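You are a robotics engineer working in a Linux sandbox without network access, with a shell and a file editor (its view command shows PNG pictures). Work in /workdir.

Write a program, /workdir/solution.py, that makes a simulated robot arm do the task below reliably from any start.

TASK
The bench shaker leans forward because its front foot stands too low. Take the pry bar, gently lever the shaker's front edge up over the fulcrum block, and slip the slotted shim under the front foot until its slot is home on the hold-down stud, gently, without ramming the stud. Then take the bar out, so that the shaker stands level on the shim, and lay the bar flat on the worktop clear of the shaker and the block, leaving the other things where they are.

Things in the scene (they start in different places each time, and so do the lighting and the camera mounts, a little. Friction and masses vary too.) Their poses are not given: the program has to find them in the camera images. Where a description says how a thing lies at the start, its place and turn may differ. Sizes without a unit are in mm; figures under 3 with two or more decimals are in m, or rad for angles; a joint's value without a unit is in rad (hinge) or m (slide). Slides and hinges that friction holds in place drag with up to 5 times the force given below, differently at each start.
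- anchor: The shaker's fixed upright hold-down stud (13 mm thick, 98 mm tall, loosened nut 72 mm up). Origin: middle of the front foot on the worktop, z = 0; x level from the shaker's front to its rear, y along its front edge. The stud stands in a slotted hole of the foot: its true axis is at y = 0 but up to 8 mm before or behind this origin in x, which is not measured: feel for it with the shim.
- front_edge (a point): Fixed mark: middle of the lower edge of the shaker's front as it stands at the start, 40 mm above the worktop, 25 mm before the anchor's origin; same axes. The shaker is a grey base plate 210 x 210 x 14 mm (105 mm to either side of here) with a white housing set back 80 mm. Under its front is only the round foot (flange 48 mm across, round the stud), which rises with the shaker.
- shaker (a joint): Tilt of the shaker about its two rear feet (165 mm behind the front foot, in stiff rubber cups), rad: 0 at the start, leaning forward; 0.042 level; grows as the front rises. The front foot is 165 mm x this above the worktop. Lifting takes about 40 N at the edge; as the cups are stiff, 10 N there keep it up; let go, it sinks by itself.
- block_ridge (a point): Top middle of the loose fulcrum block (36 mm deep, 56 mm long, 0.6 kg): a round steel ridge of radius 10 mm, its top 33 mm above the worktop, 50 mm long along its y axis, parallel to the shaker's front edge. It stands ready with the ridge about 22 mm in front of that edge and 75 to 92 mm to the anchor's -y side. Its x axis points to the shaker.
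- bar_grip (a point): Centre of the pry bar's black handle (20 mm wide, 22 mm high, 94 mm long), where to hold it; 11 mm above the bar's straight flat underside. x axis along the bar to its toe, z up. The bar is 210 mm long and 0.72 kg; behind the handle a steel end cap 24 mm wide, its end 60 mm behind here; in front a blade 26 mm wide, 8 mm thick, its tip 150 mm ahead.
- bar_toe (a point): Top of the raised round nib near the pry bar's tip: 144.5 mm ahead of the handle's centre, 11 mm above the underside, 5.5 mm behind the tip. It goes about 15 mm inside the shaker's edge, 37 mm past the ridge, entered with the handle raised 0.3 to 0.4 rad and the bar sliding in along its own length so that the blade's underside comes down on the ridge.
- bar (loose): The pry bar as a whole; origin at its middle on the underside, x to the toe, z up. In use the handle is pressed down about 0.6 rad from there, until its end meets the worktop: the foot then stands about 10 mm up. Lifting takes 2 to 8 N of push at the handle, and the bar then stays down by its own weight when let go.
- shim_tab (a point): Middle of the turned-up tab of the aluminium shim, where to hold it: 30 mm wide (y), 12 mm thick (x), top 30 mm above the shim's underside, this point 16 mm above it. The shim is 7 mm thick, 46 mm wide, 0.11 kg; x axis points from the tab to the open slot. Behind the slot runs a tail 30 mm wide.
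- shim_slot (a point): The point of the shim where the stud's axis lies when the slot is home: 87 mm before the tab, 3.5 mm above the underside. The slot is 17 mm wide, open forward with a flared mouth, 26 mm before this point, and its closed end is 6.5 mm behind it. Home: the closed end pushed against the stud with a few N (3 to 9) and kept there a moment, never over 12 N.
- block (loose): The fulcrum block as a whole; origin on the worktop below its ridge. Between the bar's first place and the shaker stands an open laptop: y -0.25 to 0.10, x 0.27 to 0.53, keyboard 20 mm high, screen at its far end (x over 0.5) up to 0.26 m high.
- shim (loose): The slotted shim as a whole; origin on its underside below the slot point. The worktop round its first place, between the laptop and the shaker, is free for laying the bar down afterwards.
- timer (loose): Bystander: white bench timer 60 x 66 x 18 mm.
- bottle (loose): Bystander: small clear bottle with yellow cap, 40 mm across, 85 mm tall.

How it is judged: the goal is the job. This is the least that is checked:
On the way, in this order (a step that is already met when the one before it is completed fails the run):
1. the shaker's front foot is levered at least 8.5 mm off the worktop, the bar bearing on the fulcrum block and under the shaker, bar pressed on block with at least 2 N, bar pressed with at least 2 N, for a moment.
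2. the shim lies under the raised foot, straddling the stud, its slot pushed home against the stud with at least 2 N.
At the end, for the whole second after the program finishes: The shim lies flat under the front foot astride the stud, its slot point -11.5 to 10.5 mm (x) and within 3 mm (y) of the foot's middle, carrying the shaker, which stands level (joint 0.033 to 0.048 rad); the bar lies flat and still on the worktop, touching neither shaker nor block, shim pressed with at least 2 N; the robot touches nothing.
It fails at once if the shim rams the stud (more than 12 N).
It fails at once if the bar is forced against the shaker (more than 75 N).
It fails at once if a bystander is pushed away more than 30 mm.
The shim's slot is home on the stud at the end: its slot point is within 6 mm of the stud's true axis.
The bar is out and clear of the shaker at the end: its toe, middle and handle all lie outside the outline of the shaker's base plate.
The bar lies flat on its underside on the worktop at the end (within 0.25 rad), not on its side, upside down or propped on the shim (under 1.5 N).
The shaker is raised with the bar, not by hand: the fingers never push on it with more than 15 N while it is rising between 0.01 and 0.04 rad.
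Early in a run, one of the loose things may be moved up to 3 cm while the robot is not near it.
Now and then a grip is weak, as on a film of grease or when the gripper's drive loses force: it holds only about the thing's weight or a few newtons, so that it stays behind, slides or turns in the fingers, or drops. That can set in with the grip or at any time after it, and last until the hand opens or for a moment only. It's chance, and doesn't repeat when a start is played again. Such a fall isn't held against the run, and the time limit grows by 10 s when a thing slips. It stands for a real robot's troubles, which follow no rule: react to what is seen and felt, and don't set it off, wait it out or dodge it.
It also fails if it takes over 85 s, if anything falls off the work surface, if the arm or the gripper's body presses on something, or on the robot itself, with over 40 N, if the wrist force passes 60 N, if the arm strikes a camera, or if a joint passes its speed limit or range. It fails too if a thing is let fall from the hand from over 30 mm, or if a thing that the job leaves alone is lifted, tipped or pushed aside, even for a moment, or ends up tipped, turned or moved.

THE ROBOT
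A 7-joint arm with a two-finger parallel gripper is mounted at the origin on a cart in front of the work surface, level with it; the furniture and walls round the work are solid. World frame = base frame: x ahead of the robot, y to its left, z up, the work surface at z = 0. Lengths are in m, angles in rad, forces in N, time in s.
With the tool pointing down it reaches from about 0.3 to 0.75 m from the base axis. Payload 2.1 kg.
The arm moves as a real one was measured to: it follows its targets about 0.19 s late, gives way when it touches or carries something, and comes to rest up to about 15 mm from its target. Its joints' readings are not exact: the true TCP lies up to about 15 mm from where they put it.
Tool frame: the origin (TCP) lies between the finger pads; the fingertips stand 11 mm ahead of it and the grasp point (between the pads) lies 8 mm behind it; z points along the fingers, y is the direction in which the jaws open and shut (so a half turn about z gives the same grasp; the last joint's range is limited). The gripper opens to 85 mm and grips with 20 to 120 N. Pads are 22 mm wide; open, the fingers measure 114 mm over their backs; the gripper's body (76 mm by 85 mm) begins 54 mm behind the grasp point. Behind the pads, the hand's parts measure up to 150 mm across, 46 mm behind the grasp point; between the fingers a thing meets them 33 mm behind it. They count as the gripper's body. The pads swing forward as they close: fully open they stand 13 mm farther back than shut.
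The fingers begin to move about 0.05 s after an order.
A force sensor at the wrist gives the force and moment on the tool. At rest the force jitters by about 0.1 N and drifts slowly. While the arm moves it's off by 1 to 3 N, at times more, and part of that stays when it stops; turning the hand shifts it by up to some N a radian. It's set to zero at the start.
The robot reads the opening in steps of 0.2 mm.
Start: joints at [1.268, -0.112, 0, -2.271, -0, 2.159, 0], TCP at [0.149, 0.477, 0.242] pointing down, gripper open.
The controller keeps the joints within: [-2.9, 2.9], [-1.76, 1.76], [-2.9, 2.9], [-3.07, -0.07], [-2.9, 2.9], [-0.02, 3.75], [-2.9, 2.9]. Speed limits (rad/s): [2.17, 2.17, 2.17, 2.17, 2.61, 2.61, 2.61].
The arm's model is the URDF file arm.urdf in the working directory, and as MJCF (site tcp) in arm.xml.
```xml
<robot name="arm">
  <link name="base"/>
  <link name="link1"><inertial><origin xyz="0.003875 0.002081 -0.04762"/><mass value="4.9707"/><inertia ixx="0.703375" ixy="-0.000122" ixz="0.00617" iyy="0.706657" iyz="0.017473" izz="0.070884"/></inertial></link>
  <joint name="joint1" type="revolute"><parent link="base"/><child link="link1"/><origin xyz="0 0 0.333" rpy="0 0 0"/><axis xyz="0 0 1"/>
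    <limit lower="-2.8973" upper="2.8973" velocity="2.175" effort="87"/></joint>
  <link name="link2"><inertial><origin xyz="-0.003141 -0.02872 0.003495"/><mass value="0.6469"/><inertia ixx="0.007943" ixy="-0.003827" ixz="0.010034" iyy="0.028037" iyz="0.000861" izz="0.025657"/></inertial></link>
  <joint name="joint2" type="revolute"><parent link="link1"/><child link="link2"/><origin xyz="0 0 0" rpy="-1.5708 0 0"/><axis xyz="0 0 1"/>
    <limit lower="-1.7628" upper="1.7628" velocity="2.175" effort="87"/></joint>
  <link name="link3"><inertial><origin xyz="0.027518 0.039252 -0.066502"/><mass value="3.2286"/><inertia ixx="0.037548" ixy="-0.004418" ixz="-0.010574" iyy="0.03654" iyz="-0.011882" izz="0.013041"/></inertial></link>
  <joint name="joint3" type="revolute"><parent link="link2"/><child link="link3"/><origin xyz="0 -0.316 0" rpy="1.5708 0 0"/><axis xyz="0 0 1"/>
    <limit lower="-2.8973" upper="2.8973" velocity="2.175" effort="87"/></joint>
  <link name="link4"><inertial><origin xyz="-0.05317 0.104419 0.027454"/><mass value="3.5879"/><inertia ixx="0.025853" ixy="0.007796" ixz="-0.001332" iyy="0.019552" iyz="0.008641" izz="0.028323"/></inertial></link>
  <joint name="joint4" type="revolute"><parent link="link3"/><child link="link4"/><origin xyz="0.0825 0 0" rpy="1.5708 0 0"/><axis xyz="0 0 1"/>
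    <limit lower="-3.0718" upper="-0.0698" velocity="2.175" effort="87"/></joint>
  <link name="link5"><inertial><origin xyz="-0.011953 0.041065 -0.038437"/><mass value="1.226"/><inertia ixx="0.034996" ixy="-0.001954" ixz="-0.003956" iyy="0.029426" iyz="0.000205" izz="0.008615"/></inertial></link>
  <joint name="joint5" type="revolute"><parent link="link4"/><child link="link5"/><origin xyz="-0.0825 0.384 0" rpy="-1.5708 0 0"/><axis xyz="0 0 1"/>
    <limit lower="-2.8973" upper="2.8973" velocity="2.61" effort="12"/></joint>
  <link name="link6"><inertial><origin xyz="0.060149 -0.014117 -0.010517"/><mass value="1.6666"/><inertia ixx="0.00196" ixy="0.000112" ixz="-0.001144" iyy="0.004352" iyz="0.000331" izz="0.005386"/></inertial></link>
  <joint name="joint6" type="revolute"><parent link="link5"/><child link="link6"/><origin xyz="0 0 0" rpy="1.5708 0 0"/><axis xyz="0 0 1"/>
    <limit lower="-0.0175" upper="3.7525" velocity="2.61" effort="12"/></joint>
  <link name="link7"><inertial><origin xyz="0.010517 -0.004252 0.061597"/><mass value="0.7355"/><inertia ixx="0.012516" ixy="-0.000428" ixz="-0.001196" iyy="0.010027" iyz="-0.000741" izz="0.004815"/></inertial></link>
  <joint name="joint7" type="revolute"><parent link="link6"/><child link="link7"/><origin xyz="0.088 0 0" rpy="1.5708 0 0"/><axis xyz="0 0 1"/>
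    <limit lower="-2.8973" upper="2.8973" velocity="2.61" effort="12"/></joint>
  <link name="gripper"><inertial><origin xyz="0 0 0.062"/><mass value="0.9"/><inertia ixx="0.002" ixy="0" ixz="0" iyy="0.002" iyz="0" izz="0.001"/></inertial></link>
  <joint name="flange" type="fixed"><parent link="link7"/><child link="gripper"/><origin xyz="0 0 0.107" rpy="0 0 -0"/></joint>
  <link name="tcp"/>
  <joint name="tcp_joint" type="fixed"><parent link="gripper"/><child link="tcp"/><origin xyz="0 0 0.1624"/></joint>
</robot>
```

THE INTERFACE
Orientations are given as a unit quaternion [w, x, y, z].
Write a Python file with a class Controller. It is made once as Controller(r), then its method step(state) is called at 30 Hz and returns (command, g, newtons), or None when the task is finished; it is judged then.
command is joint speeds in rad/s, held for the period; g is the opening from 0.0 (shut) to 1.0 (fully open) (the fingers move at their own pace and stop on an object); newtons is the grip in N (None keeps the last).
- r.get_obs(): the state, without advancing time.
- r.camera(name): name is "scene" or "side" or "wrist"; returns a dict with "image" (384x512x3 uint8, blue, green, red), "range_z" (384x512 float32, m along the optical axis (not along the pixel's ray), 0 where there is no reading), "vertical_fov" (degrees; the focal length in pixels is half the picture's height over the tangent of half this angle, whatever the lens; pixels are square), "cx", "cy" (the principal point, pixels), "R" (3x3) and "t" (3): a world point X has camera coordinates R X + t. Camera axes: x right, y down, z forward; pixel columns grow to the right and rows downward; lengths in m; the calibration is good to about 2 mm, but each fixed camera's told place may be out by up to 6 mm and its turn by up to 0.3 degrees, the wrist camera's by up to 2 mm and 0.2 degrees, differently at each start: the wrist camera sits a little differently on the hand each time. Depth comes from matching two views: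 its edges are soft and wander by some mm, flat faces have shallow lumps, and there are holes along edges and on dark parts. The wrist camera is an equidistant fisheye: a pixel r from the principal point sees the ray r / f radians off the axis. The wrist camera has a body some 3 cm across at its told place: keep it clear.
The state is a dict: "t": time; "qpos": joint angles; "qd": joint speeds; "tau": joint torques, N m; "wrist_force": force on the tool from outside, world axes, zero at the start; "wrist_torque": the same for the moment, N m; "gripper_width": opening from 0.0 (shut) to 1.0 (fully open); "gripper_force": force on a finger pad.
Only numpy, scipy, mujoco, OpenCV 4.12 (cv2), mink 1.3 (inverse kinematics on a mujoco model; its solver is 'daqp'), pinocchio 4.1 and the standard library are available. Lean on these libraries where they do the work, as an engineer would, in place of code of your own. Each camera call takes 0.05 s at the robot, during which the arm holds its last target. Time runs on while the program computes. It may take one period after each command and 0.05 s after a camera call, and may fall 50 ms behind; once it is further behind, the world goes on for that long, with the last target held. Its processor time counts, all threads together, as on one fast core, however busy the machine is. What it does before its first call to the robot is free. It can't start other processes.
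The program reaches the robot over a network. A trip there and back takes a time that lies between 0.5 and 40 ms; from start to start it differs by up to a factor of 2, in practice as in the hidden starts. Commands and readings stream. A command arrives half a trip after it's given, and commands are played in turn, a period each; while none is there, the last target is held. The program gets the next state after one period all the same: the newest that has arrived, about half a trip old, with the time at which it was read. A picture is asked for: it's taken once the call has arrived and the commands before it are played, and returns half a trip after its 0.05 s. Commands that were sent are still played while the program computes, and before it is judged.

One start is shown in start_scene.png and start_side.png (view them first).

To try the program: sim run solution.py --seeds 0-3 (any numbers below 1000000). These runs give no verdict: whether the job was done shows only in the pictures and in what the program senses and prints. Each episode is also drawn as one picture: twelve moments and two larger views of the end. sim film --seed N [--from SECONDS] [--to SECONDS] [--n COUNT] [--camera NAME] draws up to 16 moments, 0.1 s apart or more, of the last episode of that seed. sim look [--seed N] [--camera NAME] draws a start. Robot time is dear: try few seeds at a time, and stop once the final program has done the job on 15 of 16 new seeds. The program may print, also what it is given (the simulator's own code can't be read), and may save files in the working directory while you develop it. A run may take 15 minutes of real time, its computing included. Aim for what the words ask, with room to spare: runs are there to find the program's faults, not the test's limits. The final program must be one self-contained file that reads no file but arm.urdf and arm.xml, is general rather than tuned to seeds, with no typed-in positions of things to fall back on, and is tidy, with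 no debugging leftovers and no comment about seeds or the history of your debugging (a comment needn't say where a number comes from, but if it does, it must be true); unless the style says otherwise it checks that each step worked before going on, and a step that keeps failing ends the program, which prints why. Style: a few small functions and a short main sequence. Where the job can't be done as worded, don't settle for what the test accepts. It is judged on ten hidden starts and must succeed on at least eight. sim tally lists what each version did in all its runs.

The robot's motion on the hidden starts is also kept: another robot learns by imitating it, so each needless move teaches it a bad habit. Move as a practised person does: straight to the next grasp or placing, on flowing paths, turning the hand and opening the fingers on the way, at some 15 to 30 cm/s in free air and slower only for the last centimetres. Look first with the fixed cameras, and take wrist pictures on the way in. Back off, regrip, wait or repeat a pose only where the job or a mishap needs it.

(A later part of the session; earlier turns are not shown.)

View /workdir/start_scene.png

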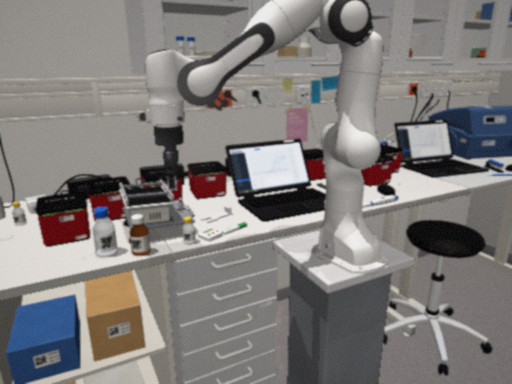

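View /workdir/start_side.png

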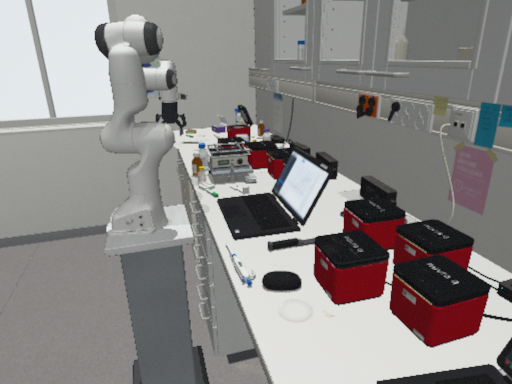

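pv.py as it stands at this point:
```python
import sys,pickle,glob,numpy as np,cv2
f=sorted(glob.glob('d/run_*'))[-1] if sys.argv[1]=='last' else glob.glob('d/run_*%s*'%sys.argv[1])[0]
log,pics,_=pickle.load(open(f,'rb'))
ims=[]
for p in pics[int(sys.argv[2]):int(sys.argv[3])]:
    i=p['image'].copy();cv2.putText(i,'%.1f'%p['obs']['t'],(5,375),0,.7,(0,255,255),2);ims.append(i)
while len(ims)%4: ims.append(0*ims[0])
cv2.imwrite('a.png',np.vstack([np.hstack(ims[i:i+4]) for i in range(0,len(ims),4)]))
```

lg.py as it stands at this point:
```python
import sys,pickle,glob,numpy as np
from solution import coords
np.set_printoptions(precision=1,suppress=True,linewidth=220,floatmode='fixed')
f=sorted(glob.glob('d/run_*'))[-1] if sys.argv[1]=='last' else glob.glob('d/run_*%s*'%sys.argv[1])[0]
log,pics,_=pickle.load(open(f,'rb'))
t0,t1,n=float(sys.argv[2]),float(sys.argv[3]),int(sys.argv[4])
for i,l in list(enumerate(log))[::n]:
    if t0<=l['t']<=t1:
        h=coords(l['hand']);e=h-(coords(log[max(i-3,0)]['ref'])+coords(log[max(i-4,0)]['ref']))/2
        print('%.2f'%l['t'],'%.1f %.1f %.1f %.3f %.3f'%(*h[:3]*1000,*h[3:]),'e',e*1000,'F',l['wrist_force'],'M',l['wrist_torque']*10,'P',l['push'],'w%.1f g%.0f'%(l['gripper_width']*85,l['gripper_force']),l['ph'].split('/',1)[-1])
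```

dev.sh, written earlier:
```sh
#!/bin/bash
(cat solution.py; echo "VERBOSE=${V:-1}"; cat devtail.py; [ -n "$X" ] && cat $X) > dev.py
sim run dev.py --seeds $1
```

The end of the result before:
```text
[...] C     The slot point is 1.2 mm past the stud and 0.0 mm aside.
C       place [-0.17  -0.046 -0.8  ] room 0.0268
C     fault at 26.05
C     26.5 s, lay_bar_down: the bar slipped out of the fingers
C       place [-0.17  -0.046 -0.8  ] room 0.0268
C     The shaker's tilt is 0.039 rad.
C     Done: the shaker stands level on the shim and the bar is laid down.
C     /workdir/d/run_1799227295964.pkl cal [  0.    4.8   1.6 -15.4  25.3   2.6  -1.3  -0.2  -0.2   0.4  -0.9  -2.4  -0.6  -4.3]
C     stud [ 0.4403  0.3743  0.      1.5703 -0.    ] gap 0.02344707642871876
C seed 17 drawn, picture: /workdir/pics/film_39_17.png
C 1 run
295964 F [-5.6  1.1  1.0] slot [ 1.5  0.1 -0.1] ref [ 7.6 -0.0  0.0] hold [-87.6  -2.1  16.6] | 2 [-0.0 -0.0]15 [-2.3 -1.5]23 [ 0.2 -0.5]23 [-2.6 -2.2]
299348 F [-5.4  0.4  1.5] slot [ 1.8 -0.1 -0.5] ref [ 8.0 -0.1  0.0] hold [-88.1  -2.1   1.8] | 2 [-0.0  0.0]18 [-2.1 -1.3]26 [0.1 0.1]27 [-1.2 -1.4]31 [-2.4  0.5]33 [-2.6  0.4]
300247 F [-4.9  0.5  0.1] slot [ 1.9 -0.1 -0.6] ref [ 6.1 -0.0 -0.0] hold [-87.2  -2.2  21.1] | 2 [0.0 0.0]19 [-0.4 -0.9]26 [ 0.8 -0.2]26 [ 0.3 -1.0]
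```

```bash
cd /workdir && python -m pyflakes solution.py 2>&1 | head; awk 'length>120' solution.py; python - <<'E'
import re,collections
s=open('solution.py').read()
c=collections.Counter(re.findall(r'[A-Za-z_]\w*',re.sub(r'""".*?"""|#[^\n]*','',s,flags=re.S)))
print([k for k,v in c.items() if v==1])
E
grep -n '#' solution.py; wc -l solution.py
```

```text
['collections', 'contextlib', 'dataclasses', 'itertools', 'scipy', 'spatial', 'arcsin', 'asarray', 'arange', 'any', 'vstack', 'str', 'bool', 'range_z', 'radians', 'vertical_fov', 'cx', 'R', 'nonzero', 'keepdims', 'cvtColor', 'image', 'COLOR_BGR2GRAY', 'MORPH_GRADIENT', 'MORPH_BLACKHAT', 'flatnonzero', 'lstsq', 'rcond', 'repeat', 'transpose', 'sqrt', 'remap', 'INTER_NEAREST', 'nan_to_num', 'exp', 'square', 'enumerate', 'geomspace', 'multivariate_normal', 'check_valid', 'ignore', 'outer', 'it', 'should', 'return_index', 'apply', 'base', 'split', 'from_rotvec', 'int', 'distanceTransform', 'DIST_L2', 'moveaxis', 'broadcast_arrays', 'key', 'there', 'no', 'lay', 'MjModel', 'from_xml_path', 'xml', 'MjData', 'Configuration', 'FrameTask', 'tcp', 'site', 'position_cost', 'orientation_cost', 'PostureTask', 'cost', 'mj_forward', 'mj_jacSite', 'site_xmat', 'site_xpos', 'update', 'wrist_force', 'list', 'allclose', 'SE3', 'from_matrix', 'integrate_inplace', 'solve_ik', 'daqp', 'popleft', 'mj_jacBody', 'body', 'gripper', 'id', 'mj_mulM', 'Controller', 'next', 'StopIteration', 'Stopped', 'Done', 'stands', 'laid', 'went', 'wrong', 'times', 'MORPH_TOPHAT', 'elif', 'high', 'enough', 'past', 'lie', 'flat', 'rad', 'ready', 'at', 'edge', 'way', 'interp', 'take', 'was', 'felt', 'break', 'could', 'kept', 'against', 'get', 'close', 'has', 'shifted', 'grip', 'weak', 'slipped', 'out', 'of', 'gripper_width', 'while']
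19:FAST, SLOW = 0.26, 0.08             # m/s in free air and over the last centimetres
26:TAB = 0.087                         # from the shim's tab to its slot point
27:MOUTH, ASTRIDE = -0.042, -0.018     # the slot point past the stud when lined up, and when the stud is in the slot
29:EDGE = -0.025                       # the shaker's front edge in the anchor's frame
32:GRIP, HOME_FORCE, SLIDING_PRESSURE = 100.0, 5.5, 1.5    # N
43:# ---------------------------------------------------------------- geometry
87:# ---------------------------------------------------------------- vision
112:    mark: tuple                     # a point on a top face by which it is searched for
113:    grasp: np.ndarray = None        # the hand's pose on it
114:    width: float = 0.0              # between the pads
115:    black: bool = False             # whether the face with the mark is black
116:    pose: np.ndarray = None         # where it was last known to be
320:# ---------------------------------------------------------------- room on the worktop
377:    if -0.005 < ahead < -MOUTH and abs(aside) < 0.008:      # the stud is in the slot or its mouth already
412:# ---------------------------------------------------------------- motion
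417:    # The arm's impedance (joint and flange terms) and friction, fitted to its logged torques.
435:        self.push, self.pushing = np.zeros(3), np.zeros(3)      # force the hand is to exert, and its ramp
436:        self.soft = []                                          # directions left to contact, not to position
506:        error = (q[0] + q[1]) / 2 - self.q       # against the plan as it was when the arm's delay began
521:# ---------------------------------------------------------------- the job
527:        self.opening, self.held, self.hold = 1.0, None, None    # hold: the hand's pose on the held thing
564:    # ---- the steps
572:        side.depth = np.where(dark, side.depth, side.depth + 1)     # the bar is dark: see through all that is light
639:    # ---- the bar
662:            self.block.pose = before        # it has not moved, and the view from above is the more exact
816:    # ---- the shim
860:    # ---- grasping and moving
989 solution.py
```

```bash
cd /workdir && sim run solution.py --seeds 100-103
```

```text
seed 100: ran (30.37 s, 0.07 s of it while the program computed)
  peaks (forces smoothed over 0.04 s; joint_speed as a share of its limit): {'wrist_N': 8.61, 'joint_speed': 0.69}
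  printed:
    The foot is up 10.6 mm.
    The slot point is 1.3 mm past the stud and -1.3 mm aside.
    The shaker's tilt is 0.040 rad.
    Done: the shaker stands level on the shim and the bar is laid down.
seed 101: ran (30.03 s, 0.07 s of it while the program computed)
  peaks (forces smoothed over 0.04 s; joint_speed as a share of its limit): {'wrist_N': 9.8, 'joint_speed': 0.76}
  printed:
    The foot is up 10.2 mm.
    The slot point is 1.5 mm past the stud and -0.9 mm aside.
    The shaker's tilt is 0.038 rad.
    Done: the shaker stands level on the shim and the bar is laid down.
seed 102: ran (30.62 s, 0.07 s of it while the program computed)
  peaks (forces smoothed over 0.04 s; joint_speed as a share of its limit): {'wrist_N': 8.57, 'joint_speed': 0.67}
  printed:
    The foot is up 11.2 mm.
    The slot point is 1.6 mm past the stud and 0.7 mm aside.
    The shaker's tilt is 0.041 rad.
    Done: the shaker stands level on the shim and the bar is laid down.
seed 103: ran (33.35 s, 0.07 s of it while the program computed)
  peaks (forces smoothed over 0.04 s; joint_speed as a share of its limit): {'wrist_N': 8.6, 'joint_speed': 0.75}
  printed:
    The foot is up 11.0 mm.
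    16.9 s, seat_shim: the grip is weak
    The slot point is 2.0 mm past the stud and -0.4 mm aside.
    The shaker's tilt is 0.040 rad.
    Done: the shaker stands level on the shim and the bar is laid down.
seed 100 drawn, picture: /workdir/pics/film_45_100.png
seed 101 drawn, picture: /workdir/pics/film_45_101.png
seed 102 drawn, picture: /workdir/pics/film_45_102.png
seed 103 drawn, picture: /workdir/pics/film_45_103.png
4 run
```

```bash
cd /workdir && cat > ends.py <<'E'
import sys,glob,cv2,numpy as np,os
ims=[]
for s in sys.argv[1:]:
    f=max(glob.glob('pics/film_*_%s.png'%s),key=os.path.getmtime);i=cv2.imread(f)[675:,:600].copy();cv2.putText(i,s,(10,440),0,1,(0,255,255),2);ims.append(i)
while len(ims)%2: ims.append(0*ims[0])
n=len(ims)//2
cv2.imwrite('a.png',np.vstack([np.hstack(ims[:n]),np.hstack(ims[n:])]))
E
python ends.py 100 101 102 103; sim tally | tail -3; sim film --seed 101 --from 0 --to 30 --n 16 --camera wrist
```

View /workdir/a.png

```text
version 17, inj_A.py: 1 runs, on seeds 16; peak wrist force 9 N, highest fall 14 mm, largest shift of a thing to be left alone 0 mm
version 18, inj_B.py: 1 runs, on seeds 5; peak wrist force 10 N, highest fall 24 mm, largest shift of a thing to be left alone 0 mm
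version 19, solution.py as it stands: 4 runs, on seeds 100-103; peak wrist force 10 N, highest fall 0 mm, largest shift of a thing to be left alone 0 mm
picture: /workdir/pics/part_1_101.png
```

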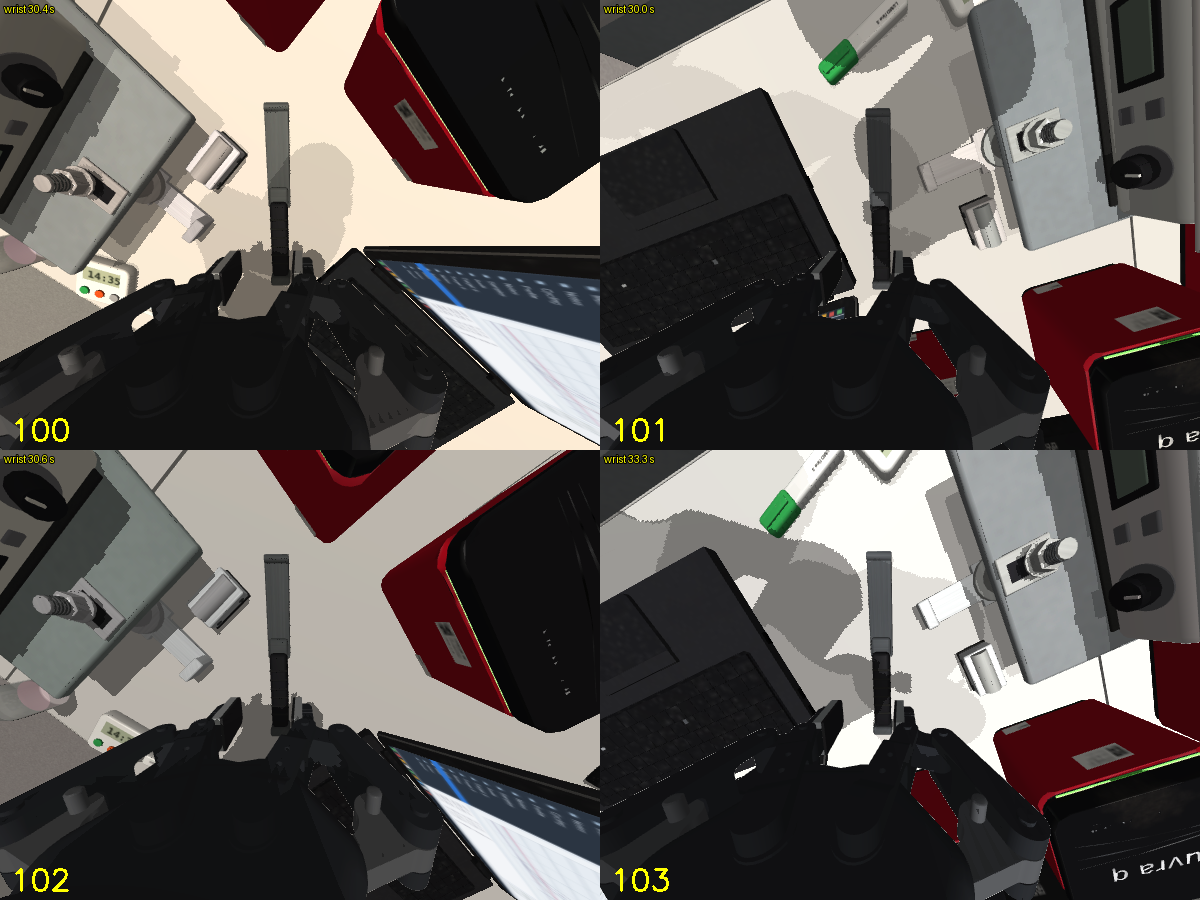

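```bash
cd /workdir && sim run solution.py --seeds 104-109 | grep -v drawn; python ends.py 104 105 106 107 108 109; sim tally | tail -1
```

View /workdir/a.png

```text
seed 104: ran (30.31 s, 0.07 s of it while the program computed)
  peaks (forces smoothed over 0.04 s; joint_speed as a share of its limit): {'wrist_N': 9.3, 'joint_speed': 0.71}
  printed:
    The foot is up 10.1 mm.
    The slot point is 1.0 mm past the stud and -0.6 mm aside.
    The shaker's tilt is 0.040 rad.
    Done: the shaker stands level on the shim and the bar is laid down.
seed 105: ran (30.72 s, 0.05 s of it while the program computed)
  peaks (forces smoothed over 0.04 s; joint_speed as a share of its limit): {'wrist_N': 8.6, 'joint_speed': 0.68}
  printed:
    The foot is up 10.9 mm.
    The slot point is 1.5 mm past the stud and 1.1 mm aside.
    The shaker's tilt is 0.040 rad.
    Done: the shaker stands level on the shim and the bar is laid down.
seed 106: ran (24.18 s, 0.05 s of it while the program computed)
  peaks (forces smoothed over 0.04 s; joint_speed as a share of its limit): {'wrist_N': 19.6, 'joint_speed': 0.62}
  printed:
    The foot is up 10.3 mm.
    16.4 s, seat_shim: the hand did not get down to the shim
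    18.4 s, seat_shim: the hand did not get down to the shim
    20.4 s, seat_shim: the hand did not get down to the shim
    22.3 s, seat_shim: the hand did not get down to the shim
    Stopped: seat_shim went wrong 4 times
seed 107: ran (31.57 s, 0.06 s of it while the program computed)
  peaks (forces smoothed over 0.04 s; joint_speed as a share of its limit): {'wrist_N': 8.74, 'joint_speed': 0.76}
  printed:
    The foot is up 10.6 mm.
    The slot point is 1.6 mm past the stud and -0.6 mm aside.
    The shaker's tilt is 0.038 rad.
    Done: the shaker stands level on the shim and the bar is laid down.
seed 108: ran (30.47 s, 0.06 s of it while the program computed)
  peaks (forces smoothed over 0.04 s; joint_speed as a share of its limit): {'wrist_N': 9.3, 'joint_speed': 0.76}
  printed:
    The foot is up 10.4 mm.
    The slot point is 1.7 mm past the stud and 0.2 mm aside.
    The shaker's tilt is 0.037 rad.
    Done: the shaker stands level on the shim and the bar is laid down.
seed 109: ran (31.41 s, 0.06 s of it while the program computed)
  peaks (forces smoothed over 0.04 s; joint_speed as a share of its limit): {'wrist_N': 8.54, 'joint_speed': 0.66}
  printed:
    The foot is up 11.7 mm.
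    The slot point is 2.2 mm past the stud and -1.3 mm aside.
    The shaker's tilt is 0.042 rad.
    Done: the shaker stands level on the shim and the bar is laid down.
6 run
version 19, solution.py as it stands: 10 runs, on seeds 100-109; peak wrist force 20 N, highest fall 0 mm, largest shift of a thing to be left alone 5 mm
```

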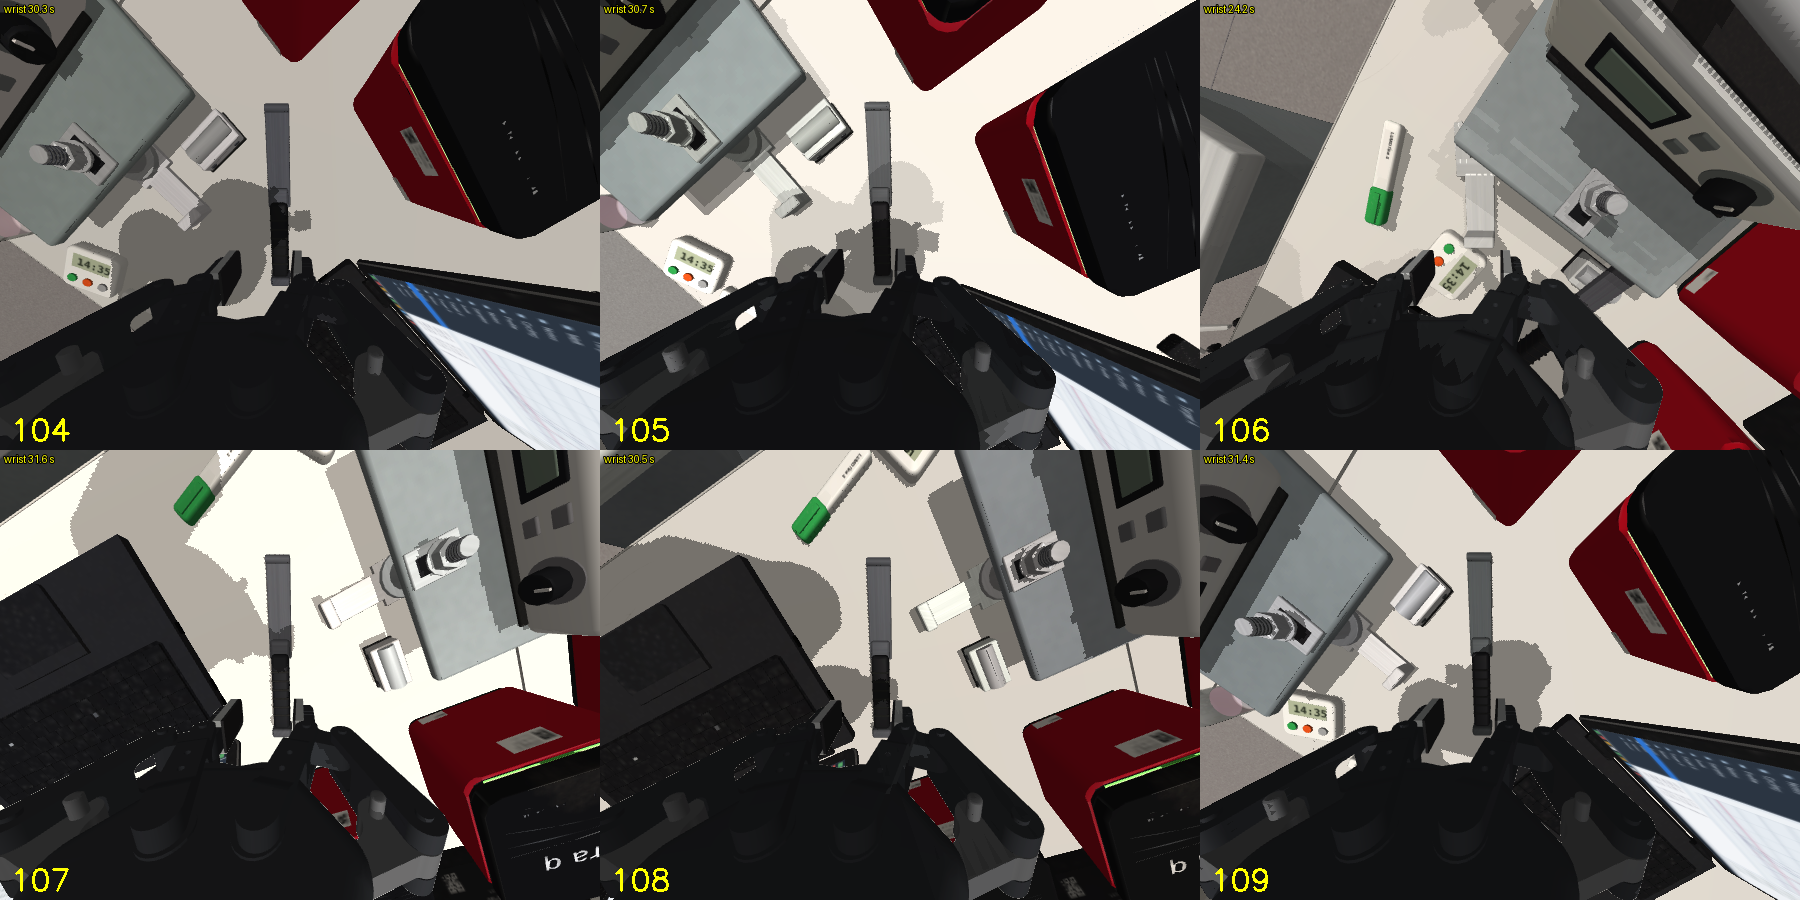

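```bash
cd /workdir && sim film --seed 106 --from 14.6 --to 17.2 --n 12 --camera wrist; V=1 ./dev.sh 106; python pv.py last 2 14
```

```text
picture: /workdir/pics/part_2_106.png
seed 106: ran (27.24 s, 0.05 s of it while the program computed)
  peaks (forces smoothed over 0.04 s; joint_speed as a share of its limit): {'wrist_N': 20.05, 'joint_speed': 0.6}
  printed:
      0.21 shaker [0.447  0.3232 0.     1.6406 0.    ] 0.65 
      0.24 bar [ 0.4067 -0.3665  0.      0.3297  0.    ] 0.75 
      3.87 bar [ 0.4094 -0.3564 -0.0005  0.2769 -0.0092] 0.96 
      5.53 bar [ 0.4091 -0.3563 -0.0004  0.2816 -0.0037] 0.99 [ 0.0203  0.0004  0.0157 -0.0021 -0.0089]
      5.62 shaker [0.4429 0.3239 0.     1.5788 0.    ] 0.81 
      5.69 block [0.5244 0.2785 0.     1.5746 0.    ] 0.80 
      5.72 shim [0.3229 0.3231 0.     2.2358 0.    ] 0.92 
    6.2 s, raise_shaker: the bar slipped out of the fingers
      7.42 bar [ 0.4106 -0.3579 -0.0007  0.2881 -0.0045] 0.94 
      8.59 bar [ 0.4109 -0.3592 -0.0003  0.2907 -0.0029] 0.97 [ 0.0189  0.0009  0.0154 -0.0037 -0.0029]
      11.93 bar [ 0.501   0.1225  0.0868  1.5709 -0.1105] 0.97 [ 0.0186  0.0009  0.0153 -0.0029 -0.0029]
      12.06 block [0.524  0.2757 0.     1.5445 0.    ] 0.89 
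      14.39 bar [0.5246 0.1824 0.0726 1.5767 0.388 ] 0.97 [ 0.0196  0.0008  0.0155 -0.0024  0.0046]
    The foot is up 10.3 mm.
      18.12 shim [ 0.3436  0.3097 -0.0002  2.2253 -0.004 ] 0.97 
      route [-0.0228  0.0955  0.6465] [-0.0324  0.0478  0.3233] [-0.042  0.    -0.   ] 0.0 room 0.0000
    19.4 s, seat_shim: the hand did not get down to the shim
      20.11 shim [ 0.3425  0.3102  0.0001  2.2284 -0.0083] 0.97 
      route [-0.0222  0.0966  0.6496] [-0.0321  0.0483  0.3248] [-0.042  0.    -0.   ] 0.0 room 0.0000
    21.4 s, seat_shim: the hand did not get down to the shim
      22.11 shim [ 0.3425  0.31    0.0001  2.2372 -0.007 ] 0.95 
      route [-0.0224  0.0966  0.6583] [-0.0322  0.0483  0.3292] [-0.042  0.    -0.   ] 0.0 room 0.0000
    23.4 s, seat_shim: the hand did not get down to the shim
      24.10 shim [ 0.3426  0.31   -0.0003  2.2373 -0.0016] 0.94 
      route [-0.0224  0.0965  0.6585] [-0.0405  0.0207  0.8641] [-0.0412 -0.0083  0.2   ] 0.09999999999999992 room 0.0000
    25.4 s, seat_shim: the hand did not get down to the shim
    Stopped: seat_shim went wrong 4 times
    /workdir/d/run_1799227604647.pkl cal [  0.    4.4   1.5 -13.8  25.    1.3  -1.2  -0.1  -0.2   0.3  -1.1   0.2   0.1  -4.1]
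    stud [ 0.4389  0.3332  0.      1.5788 -0.    ] gap 0.02105438407415896
seed 106 drawn, picture: /workdir/pics/film_52_106.png
1 run
```

View /workdir/a.png

```bash
cd /workdir && python lg.py last 18 20 2 | cut -c1-200
```

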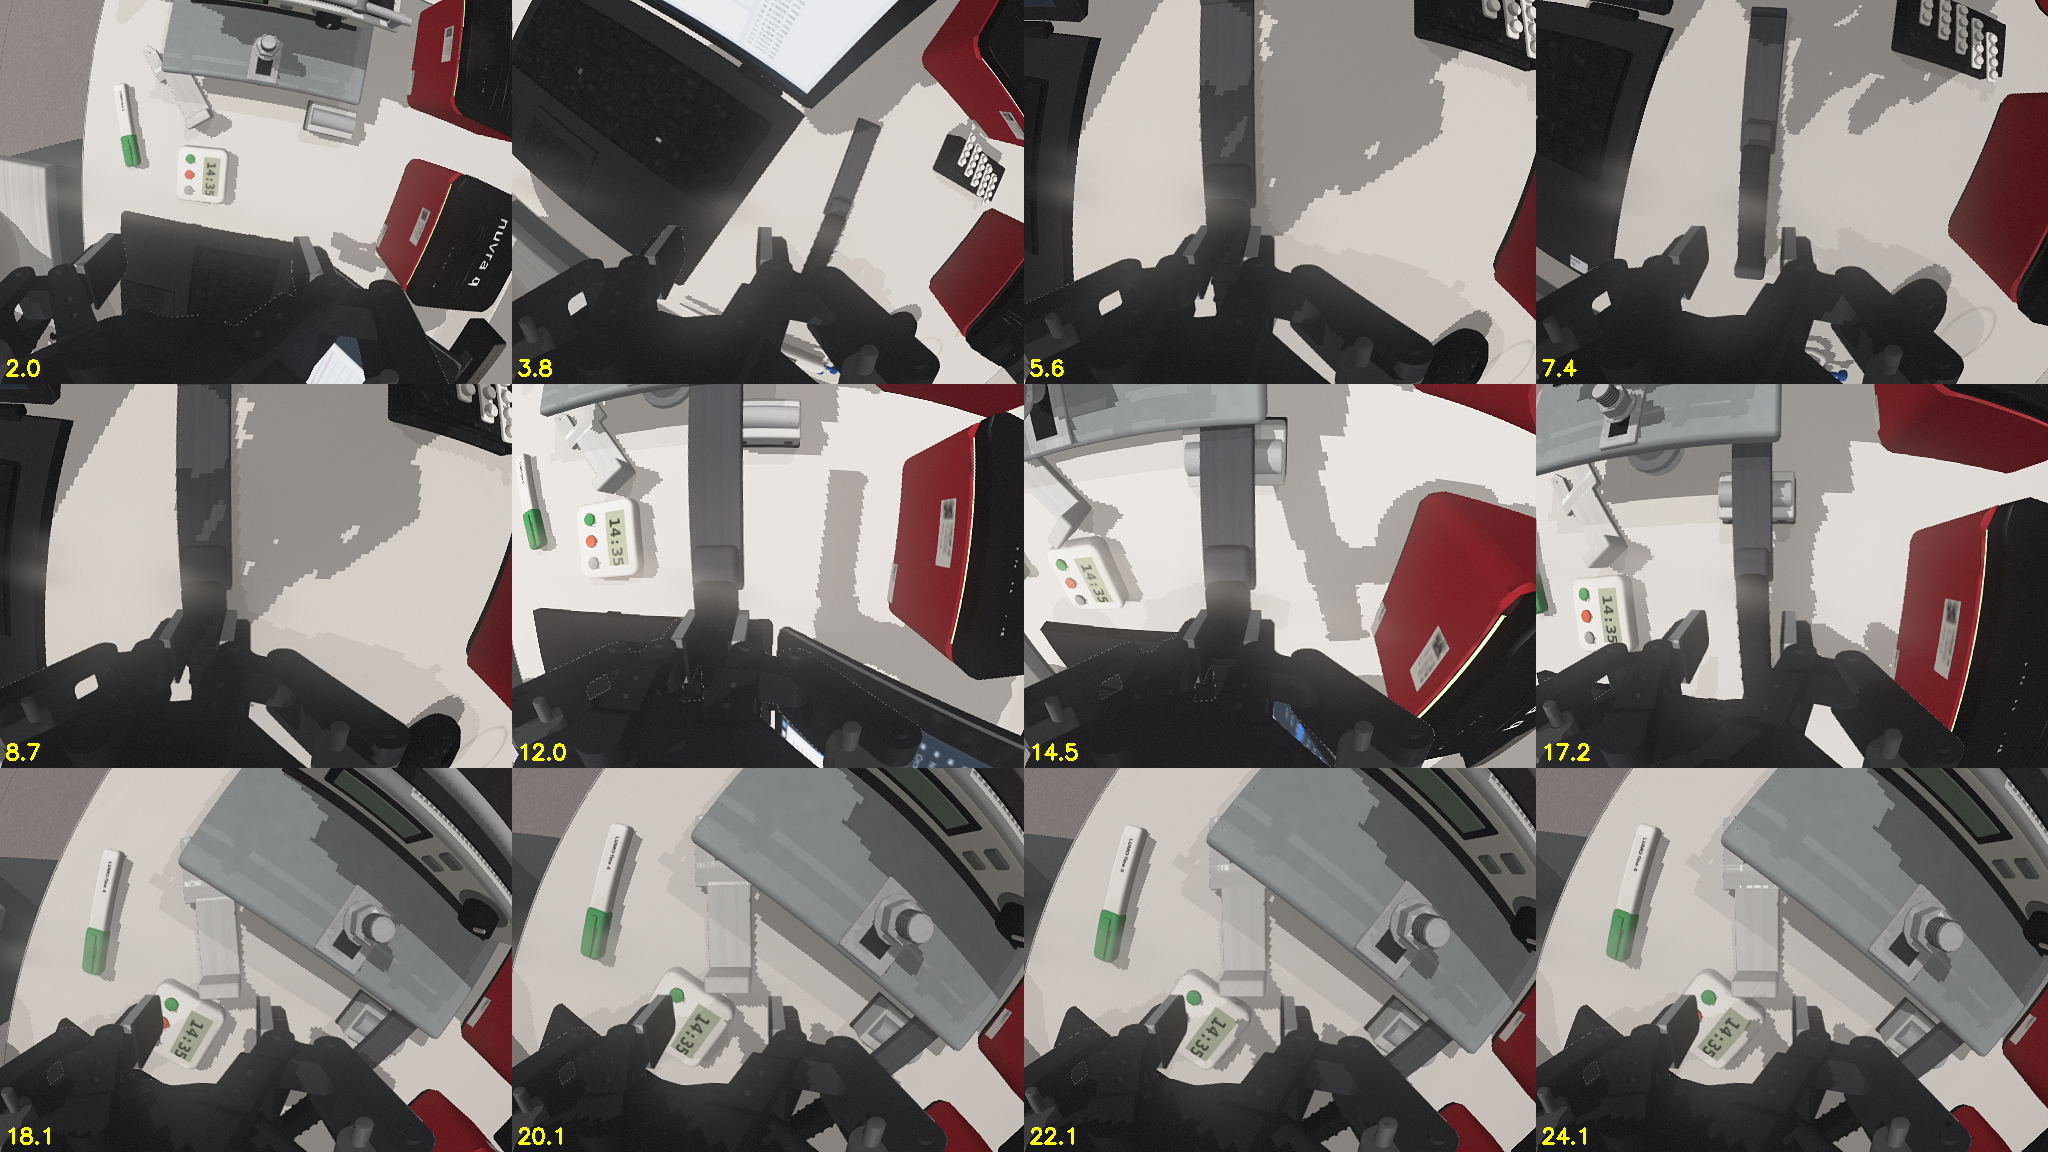

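```text
18.02 395.1 247.8 92.7 2.151 -0.029 e [-3.0  2.1  0.8 12.1  4.0] F [-0.6 -0.1  0.8] M [1.2 2.0 0.2] P [ 0.0 -0.0 -0.0] w49.9 g0 reach_for
18.15 375.1 254.7 87.2 2.237 0.001 e [-11.0   4.0  -2.1  44.3  15.4] F [-1.6  0.6 -0.3] M [2.8 2.8 0.4] P [ 0.0 -0.0 -0.0] w49.9 g0 shim_route/shim_route
18.22 372.3 253.9 83.5 2.249 0.006 e [-7.0  0.4 -1.5 25.4 10.1] F [-1.9  0.8  1.6] M [1.8 3.5 0.3] P [ 0.0 -0.0 -0.0] w49.9 g0 shim_route/shim_route
18.28 374.2 251.6 78.7 2.244 0.007 e [-3.1 -2.6 -0.4  9.9  7.4] F [-0.6  1.0  1.2] M [2.2 1.9 0.0] P [ 0.0 -0.0 -0.0] w49.9 g0 shim_route/shim_route
18.35 378.2 247.9 72.2 2.236 0.007 e [-0.6 -5.2  0.1  0.9  7.4] F [-0.2 -0.1  0.9] M [0.8 2.2 0.0] P [ 0.0 -0.0 -0.0] w49.9 g0 shim_route/shim_route
18.42 383.7 244.4 64.9 2.230 0.004 e [ 1.0 -5.9  0.6 -2.7  5.4] F [ 0.4 -0.1 -0.0] M [ 1.2  1.9 -0.0] P [ 0.0 -0.0 -0.0] w49.9 g0 shim_route/shim_route
18.48 390.3 241.0 57.2 2.226 0.001 e [ 2.3 -5.6  1.0 -4.1  3.5] F [ 1.6 -1.0 -0.5] M [0.6 0.8 0.1] P [ 0.0 -0.0 -0.0] w49.9 g0 shim_route/shim_route
18.55 395.9 238.4 49.6 2.223 -0.001 e [ 3.2 -4.8  1.0 -4.4  2.1] F [ 1.1 -1.5  0.2] M [ 0.2  0.0 -0.0] P [ 0.0 -0.0 -0.0] w49.9 g0 grasp/run
18.62 398.7 237.6 42.6 2.222 -0.003 e [ 3.2 -3.7  0.8 -4.2  0.9] F [ 0.8 -2.6  0.2] M [ 0.3  0.1 -0.0] P [ 0.0 -0.0 -0.0] w49.9 g0 grasp/run
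18.68 398.9 238.3 36.6 2.222 -0.004 e [ 2.4 -2.4  0.7 -3.3  0.1] F [ 0.4 -0.6 -0.5] M [0.7 0.7 0.0] P [ 0.0 -0.0 -0.0] w49.9 g0 grasp/run
18.75 397.9 239.5 31.2 2.224 -0.005 e [ 1.3 -1.1  0.7 -1.1 -0.8] F [0.1 1.1 0.7] M [1.2 1.3 0.0] P [ 0.0 -0.0 -0.0] w49.9 g0 grasp/run
18.82 397.2 240.2 25.9 2.226 -0.005 e [ 0.6 -0.3  0.8  0.2 -1.2] F [-0.0 -0.4  0.4] M [ 0.9  1.3 -0.1] P [ 0.0 -0.0 -0.0] w49.9 g0 grasp/run
18.88 397.1 240.8 21.8 2.226 -0.005 e [ 0.5  0.3  1.4  0.8 -1.3] F [-7.1 -2.5 29.0] M [-10.4  28.1  -1.2] P [ 0.0 -0.0 -0.0] w50.1 g16 grasp/run
18.95 398.1 242.2 22.8 2.227 -0.005 e [ 1.5  1.6  5.6  1.3 -1.3] F [ 0.1 -0.3  3.0] M [-0.2  1.4  0.1] P [ 0.0 -0.0 -0.0] w49.9 g1 grasp/run
19.02 398.5 242.4 22.8 2.227 -0.005 e [ 1.9  1.8  7.0  1.2 -1.2] F [-0.6 -0.9  4.2] M [-0.7  3.9 -0.1] P [ 0.0 -0.0 -0.0] w49.9 g2 grasp/wait
19.08 398.5 242.4 22.8 2.227 -0.005 e [ 1.9  1.8  7.3  1.2 -1.2] F [-0.7 -0.9  4.2] M [-0.9  4.0  0.1] P [ 0.0 -0.0 -0.0] w49.9 g2 grasp/wait
19.15 398.4 242.4 22.7 2.227 -0.005 e [ 1.8  1.8  7.3  1.2 -1.2] F [ 0.1 -0.6  5.5] M [-0.2  2.8  0.2] P [ 0.0 -0.0 -0.0] w49.9 g2 grasp/wait
19.22 398.4 242.4 22.7 2.227 -0.005 e [ 1.8  1.8  7.2  1.2 -1.2] F [-0.3 -0.7  6.0] M [-0.4  3.2 -0.0] P [ 0.0 -0.0 -0.0] w49.9 g3 grasp/wait
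19.28 398.4 242.3 22.7 2.226 -0.005 e [ 1.8  1.7  7.3  1.1 -1.2] F [-0.6 -0.1  5.9] M [ 1.0  4.2 -0.1] P [ 0.0 -0.0 -0.0] w49.9 g3 grasp/wait
19.35 398.4 242.3 22.7 2.226 -0.005 e [ 1.8  1.7  7.2  1.1 -1.0] F [-0.6  0.3  5.9] M [ 1.8  4.5 -0.3] P [ 0.0 -0.0 -0.0] w49.9 g3 grasp/wait
19.42 398.4 242.3 22.7 2.227 -0.005 e [ 1.8  1.7  7.2  1.3 -0.6] F [-0.7  0.5  6.1] M [ 2.6  4.9 -0.3] P [ 0.0 -0.0 -0.0] w49.9 g3 rise/run
19.48 398.4 242.3 22.7 2.227 -0.004 e [ 1.8  1.7  7.2  1.7 -0.2] F [-0.6  0.7  6.1] M [ 2.8  4.7 -0.3] P [ 0.0 -0.0 -0.0] w49.9 g3 rise/run
19.55 398.4 242.3 22.7 2.227 -0.004 e [1.8 1.7 7.0 1.9 0.2] F [-0.8  0.5  5.8] M [ 2.6  4.7 -0.3] P [ 0.0 -0.0 -0.0] w49.9 g3 rise/run
19.62 398.5 242.3 23.0 2.227 -0.004 e [1.8 1.7 5.6 1.9 0.4] F [ 0.2 -0.1 -0.2] M [1.8 0.9 0.1] P [ 0.0 -0.0 -0.0] w49.9 g0 rise/run
19.68 398.0 241.3 24.8 2.226 -0.004 e [1.2 0.5 2.5 0.6 0.3] F [ 0.3 -0.6 -2.0] M [0.9 1.4 0.1] P [ 0.0 -0.0 -0.0] w49.9 g0 rise/run
19.75 397.6 240.0 30.5 2.225 -0.004 e [ 0.6 -1.0 -0.4 -1.1  0.4] F [-0.2 -1.5 -1.8] M [0.4 1.4 0.1] P [ 0.0 -0.0 -0.0] w49.9 g0 rise/run
19.82 397.7 239.5 40.3 2.224 -0.003 e [ 0.3 -1.8 -1.6 -2.0  1.1] F [ 1.6 -1.2 -0.8] M [0.5 1.3 0.0] P [ 0.0 -0.0 -0.0] w49.9 g0 rise/run
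19.88 398.0 239.7 52.1 2.224 -0.003 e [ 0.3 -1.9 -1.4 -2.5  1.4] F [-1.3 -0.7  0.6] M [1.2 1.3 0.1] P [ 0.0 -0.0 -0.0] w49.9 g0 rise/run
19.95 398.2 240.0 63.9 2.224 -0.003 e [ 0.2 -1.9 -0.7 -2.7  1.5] F [ 0.7 -1.1  1.7] M [ 0.7  1.3 -0.0] P [ 0.0 -0.0 -0.0] w49.9 g0 reach_for/run
```

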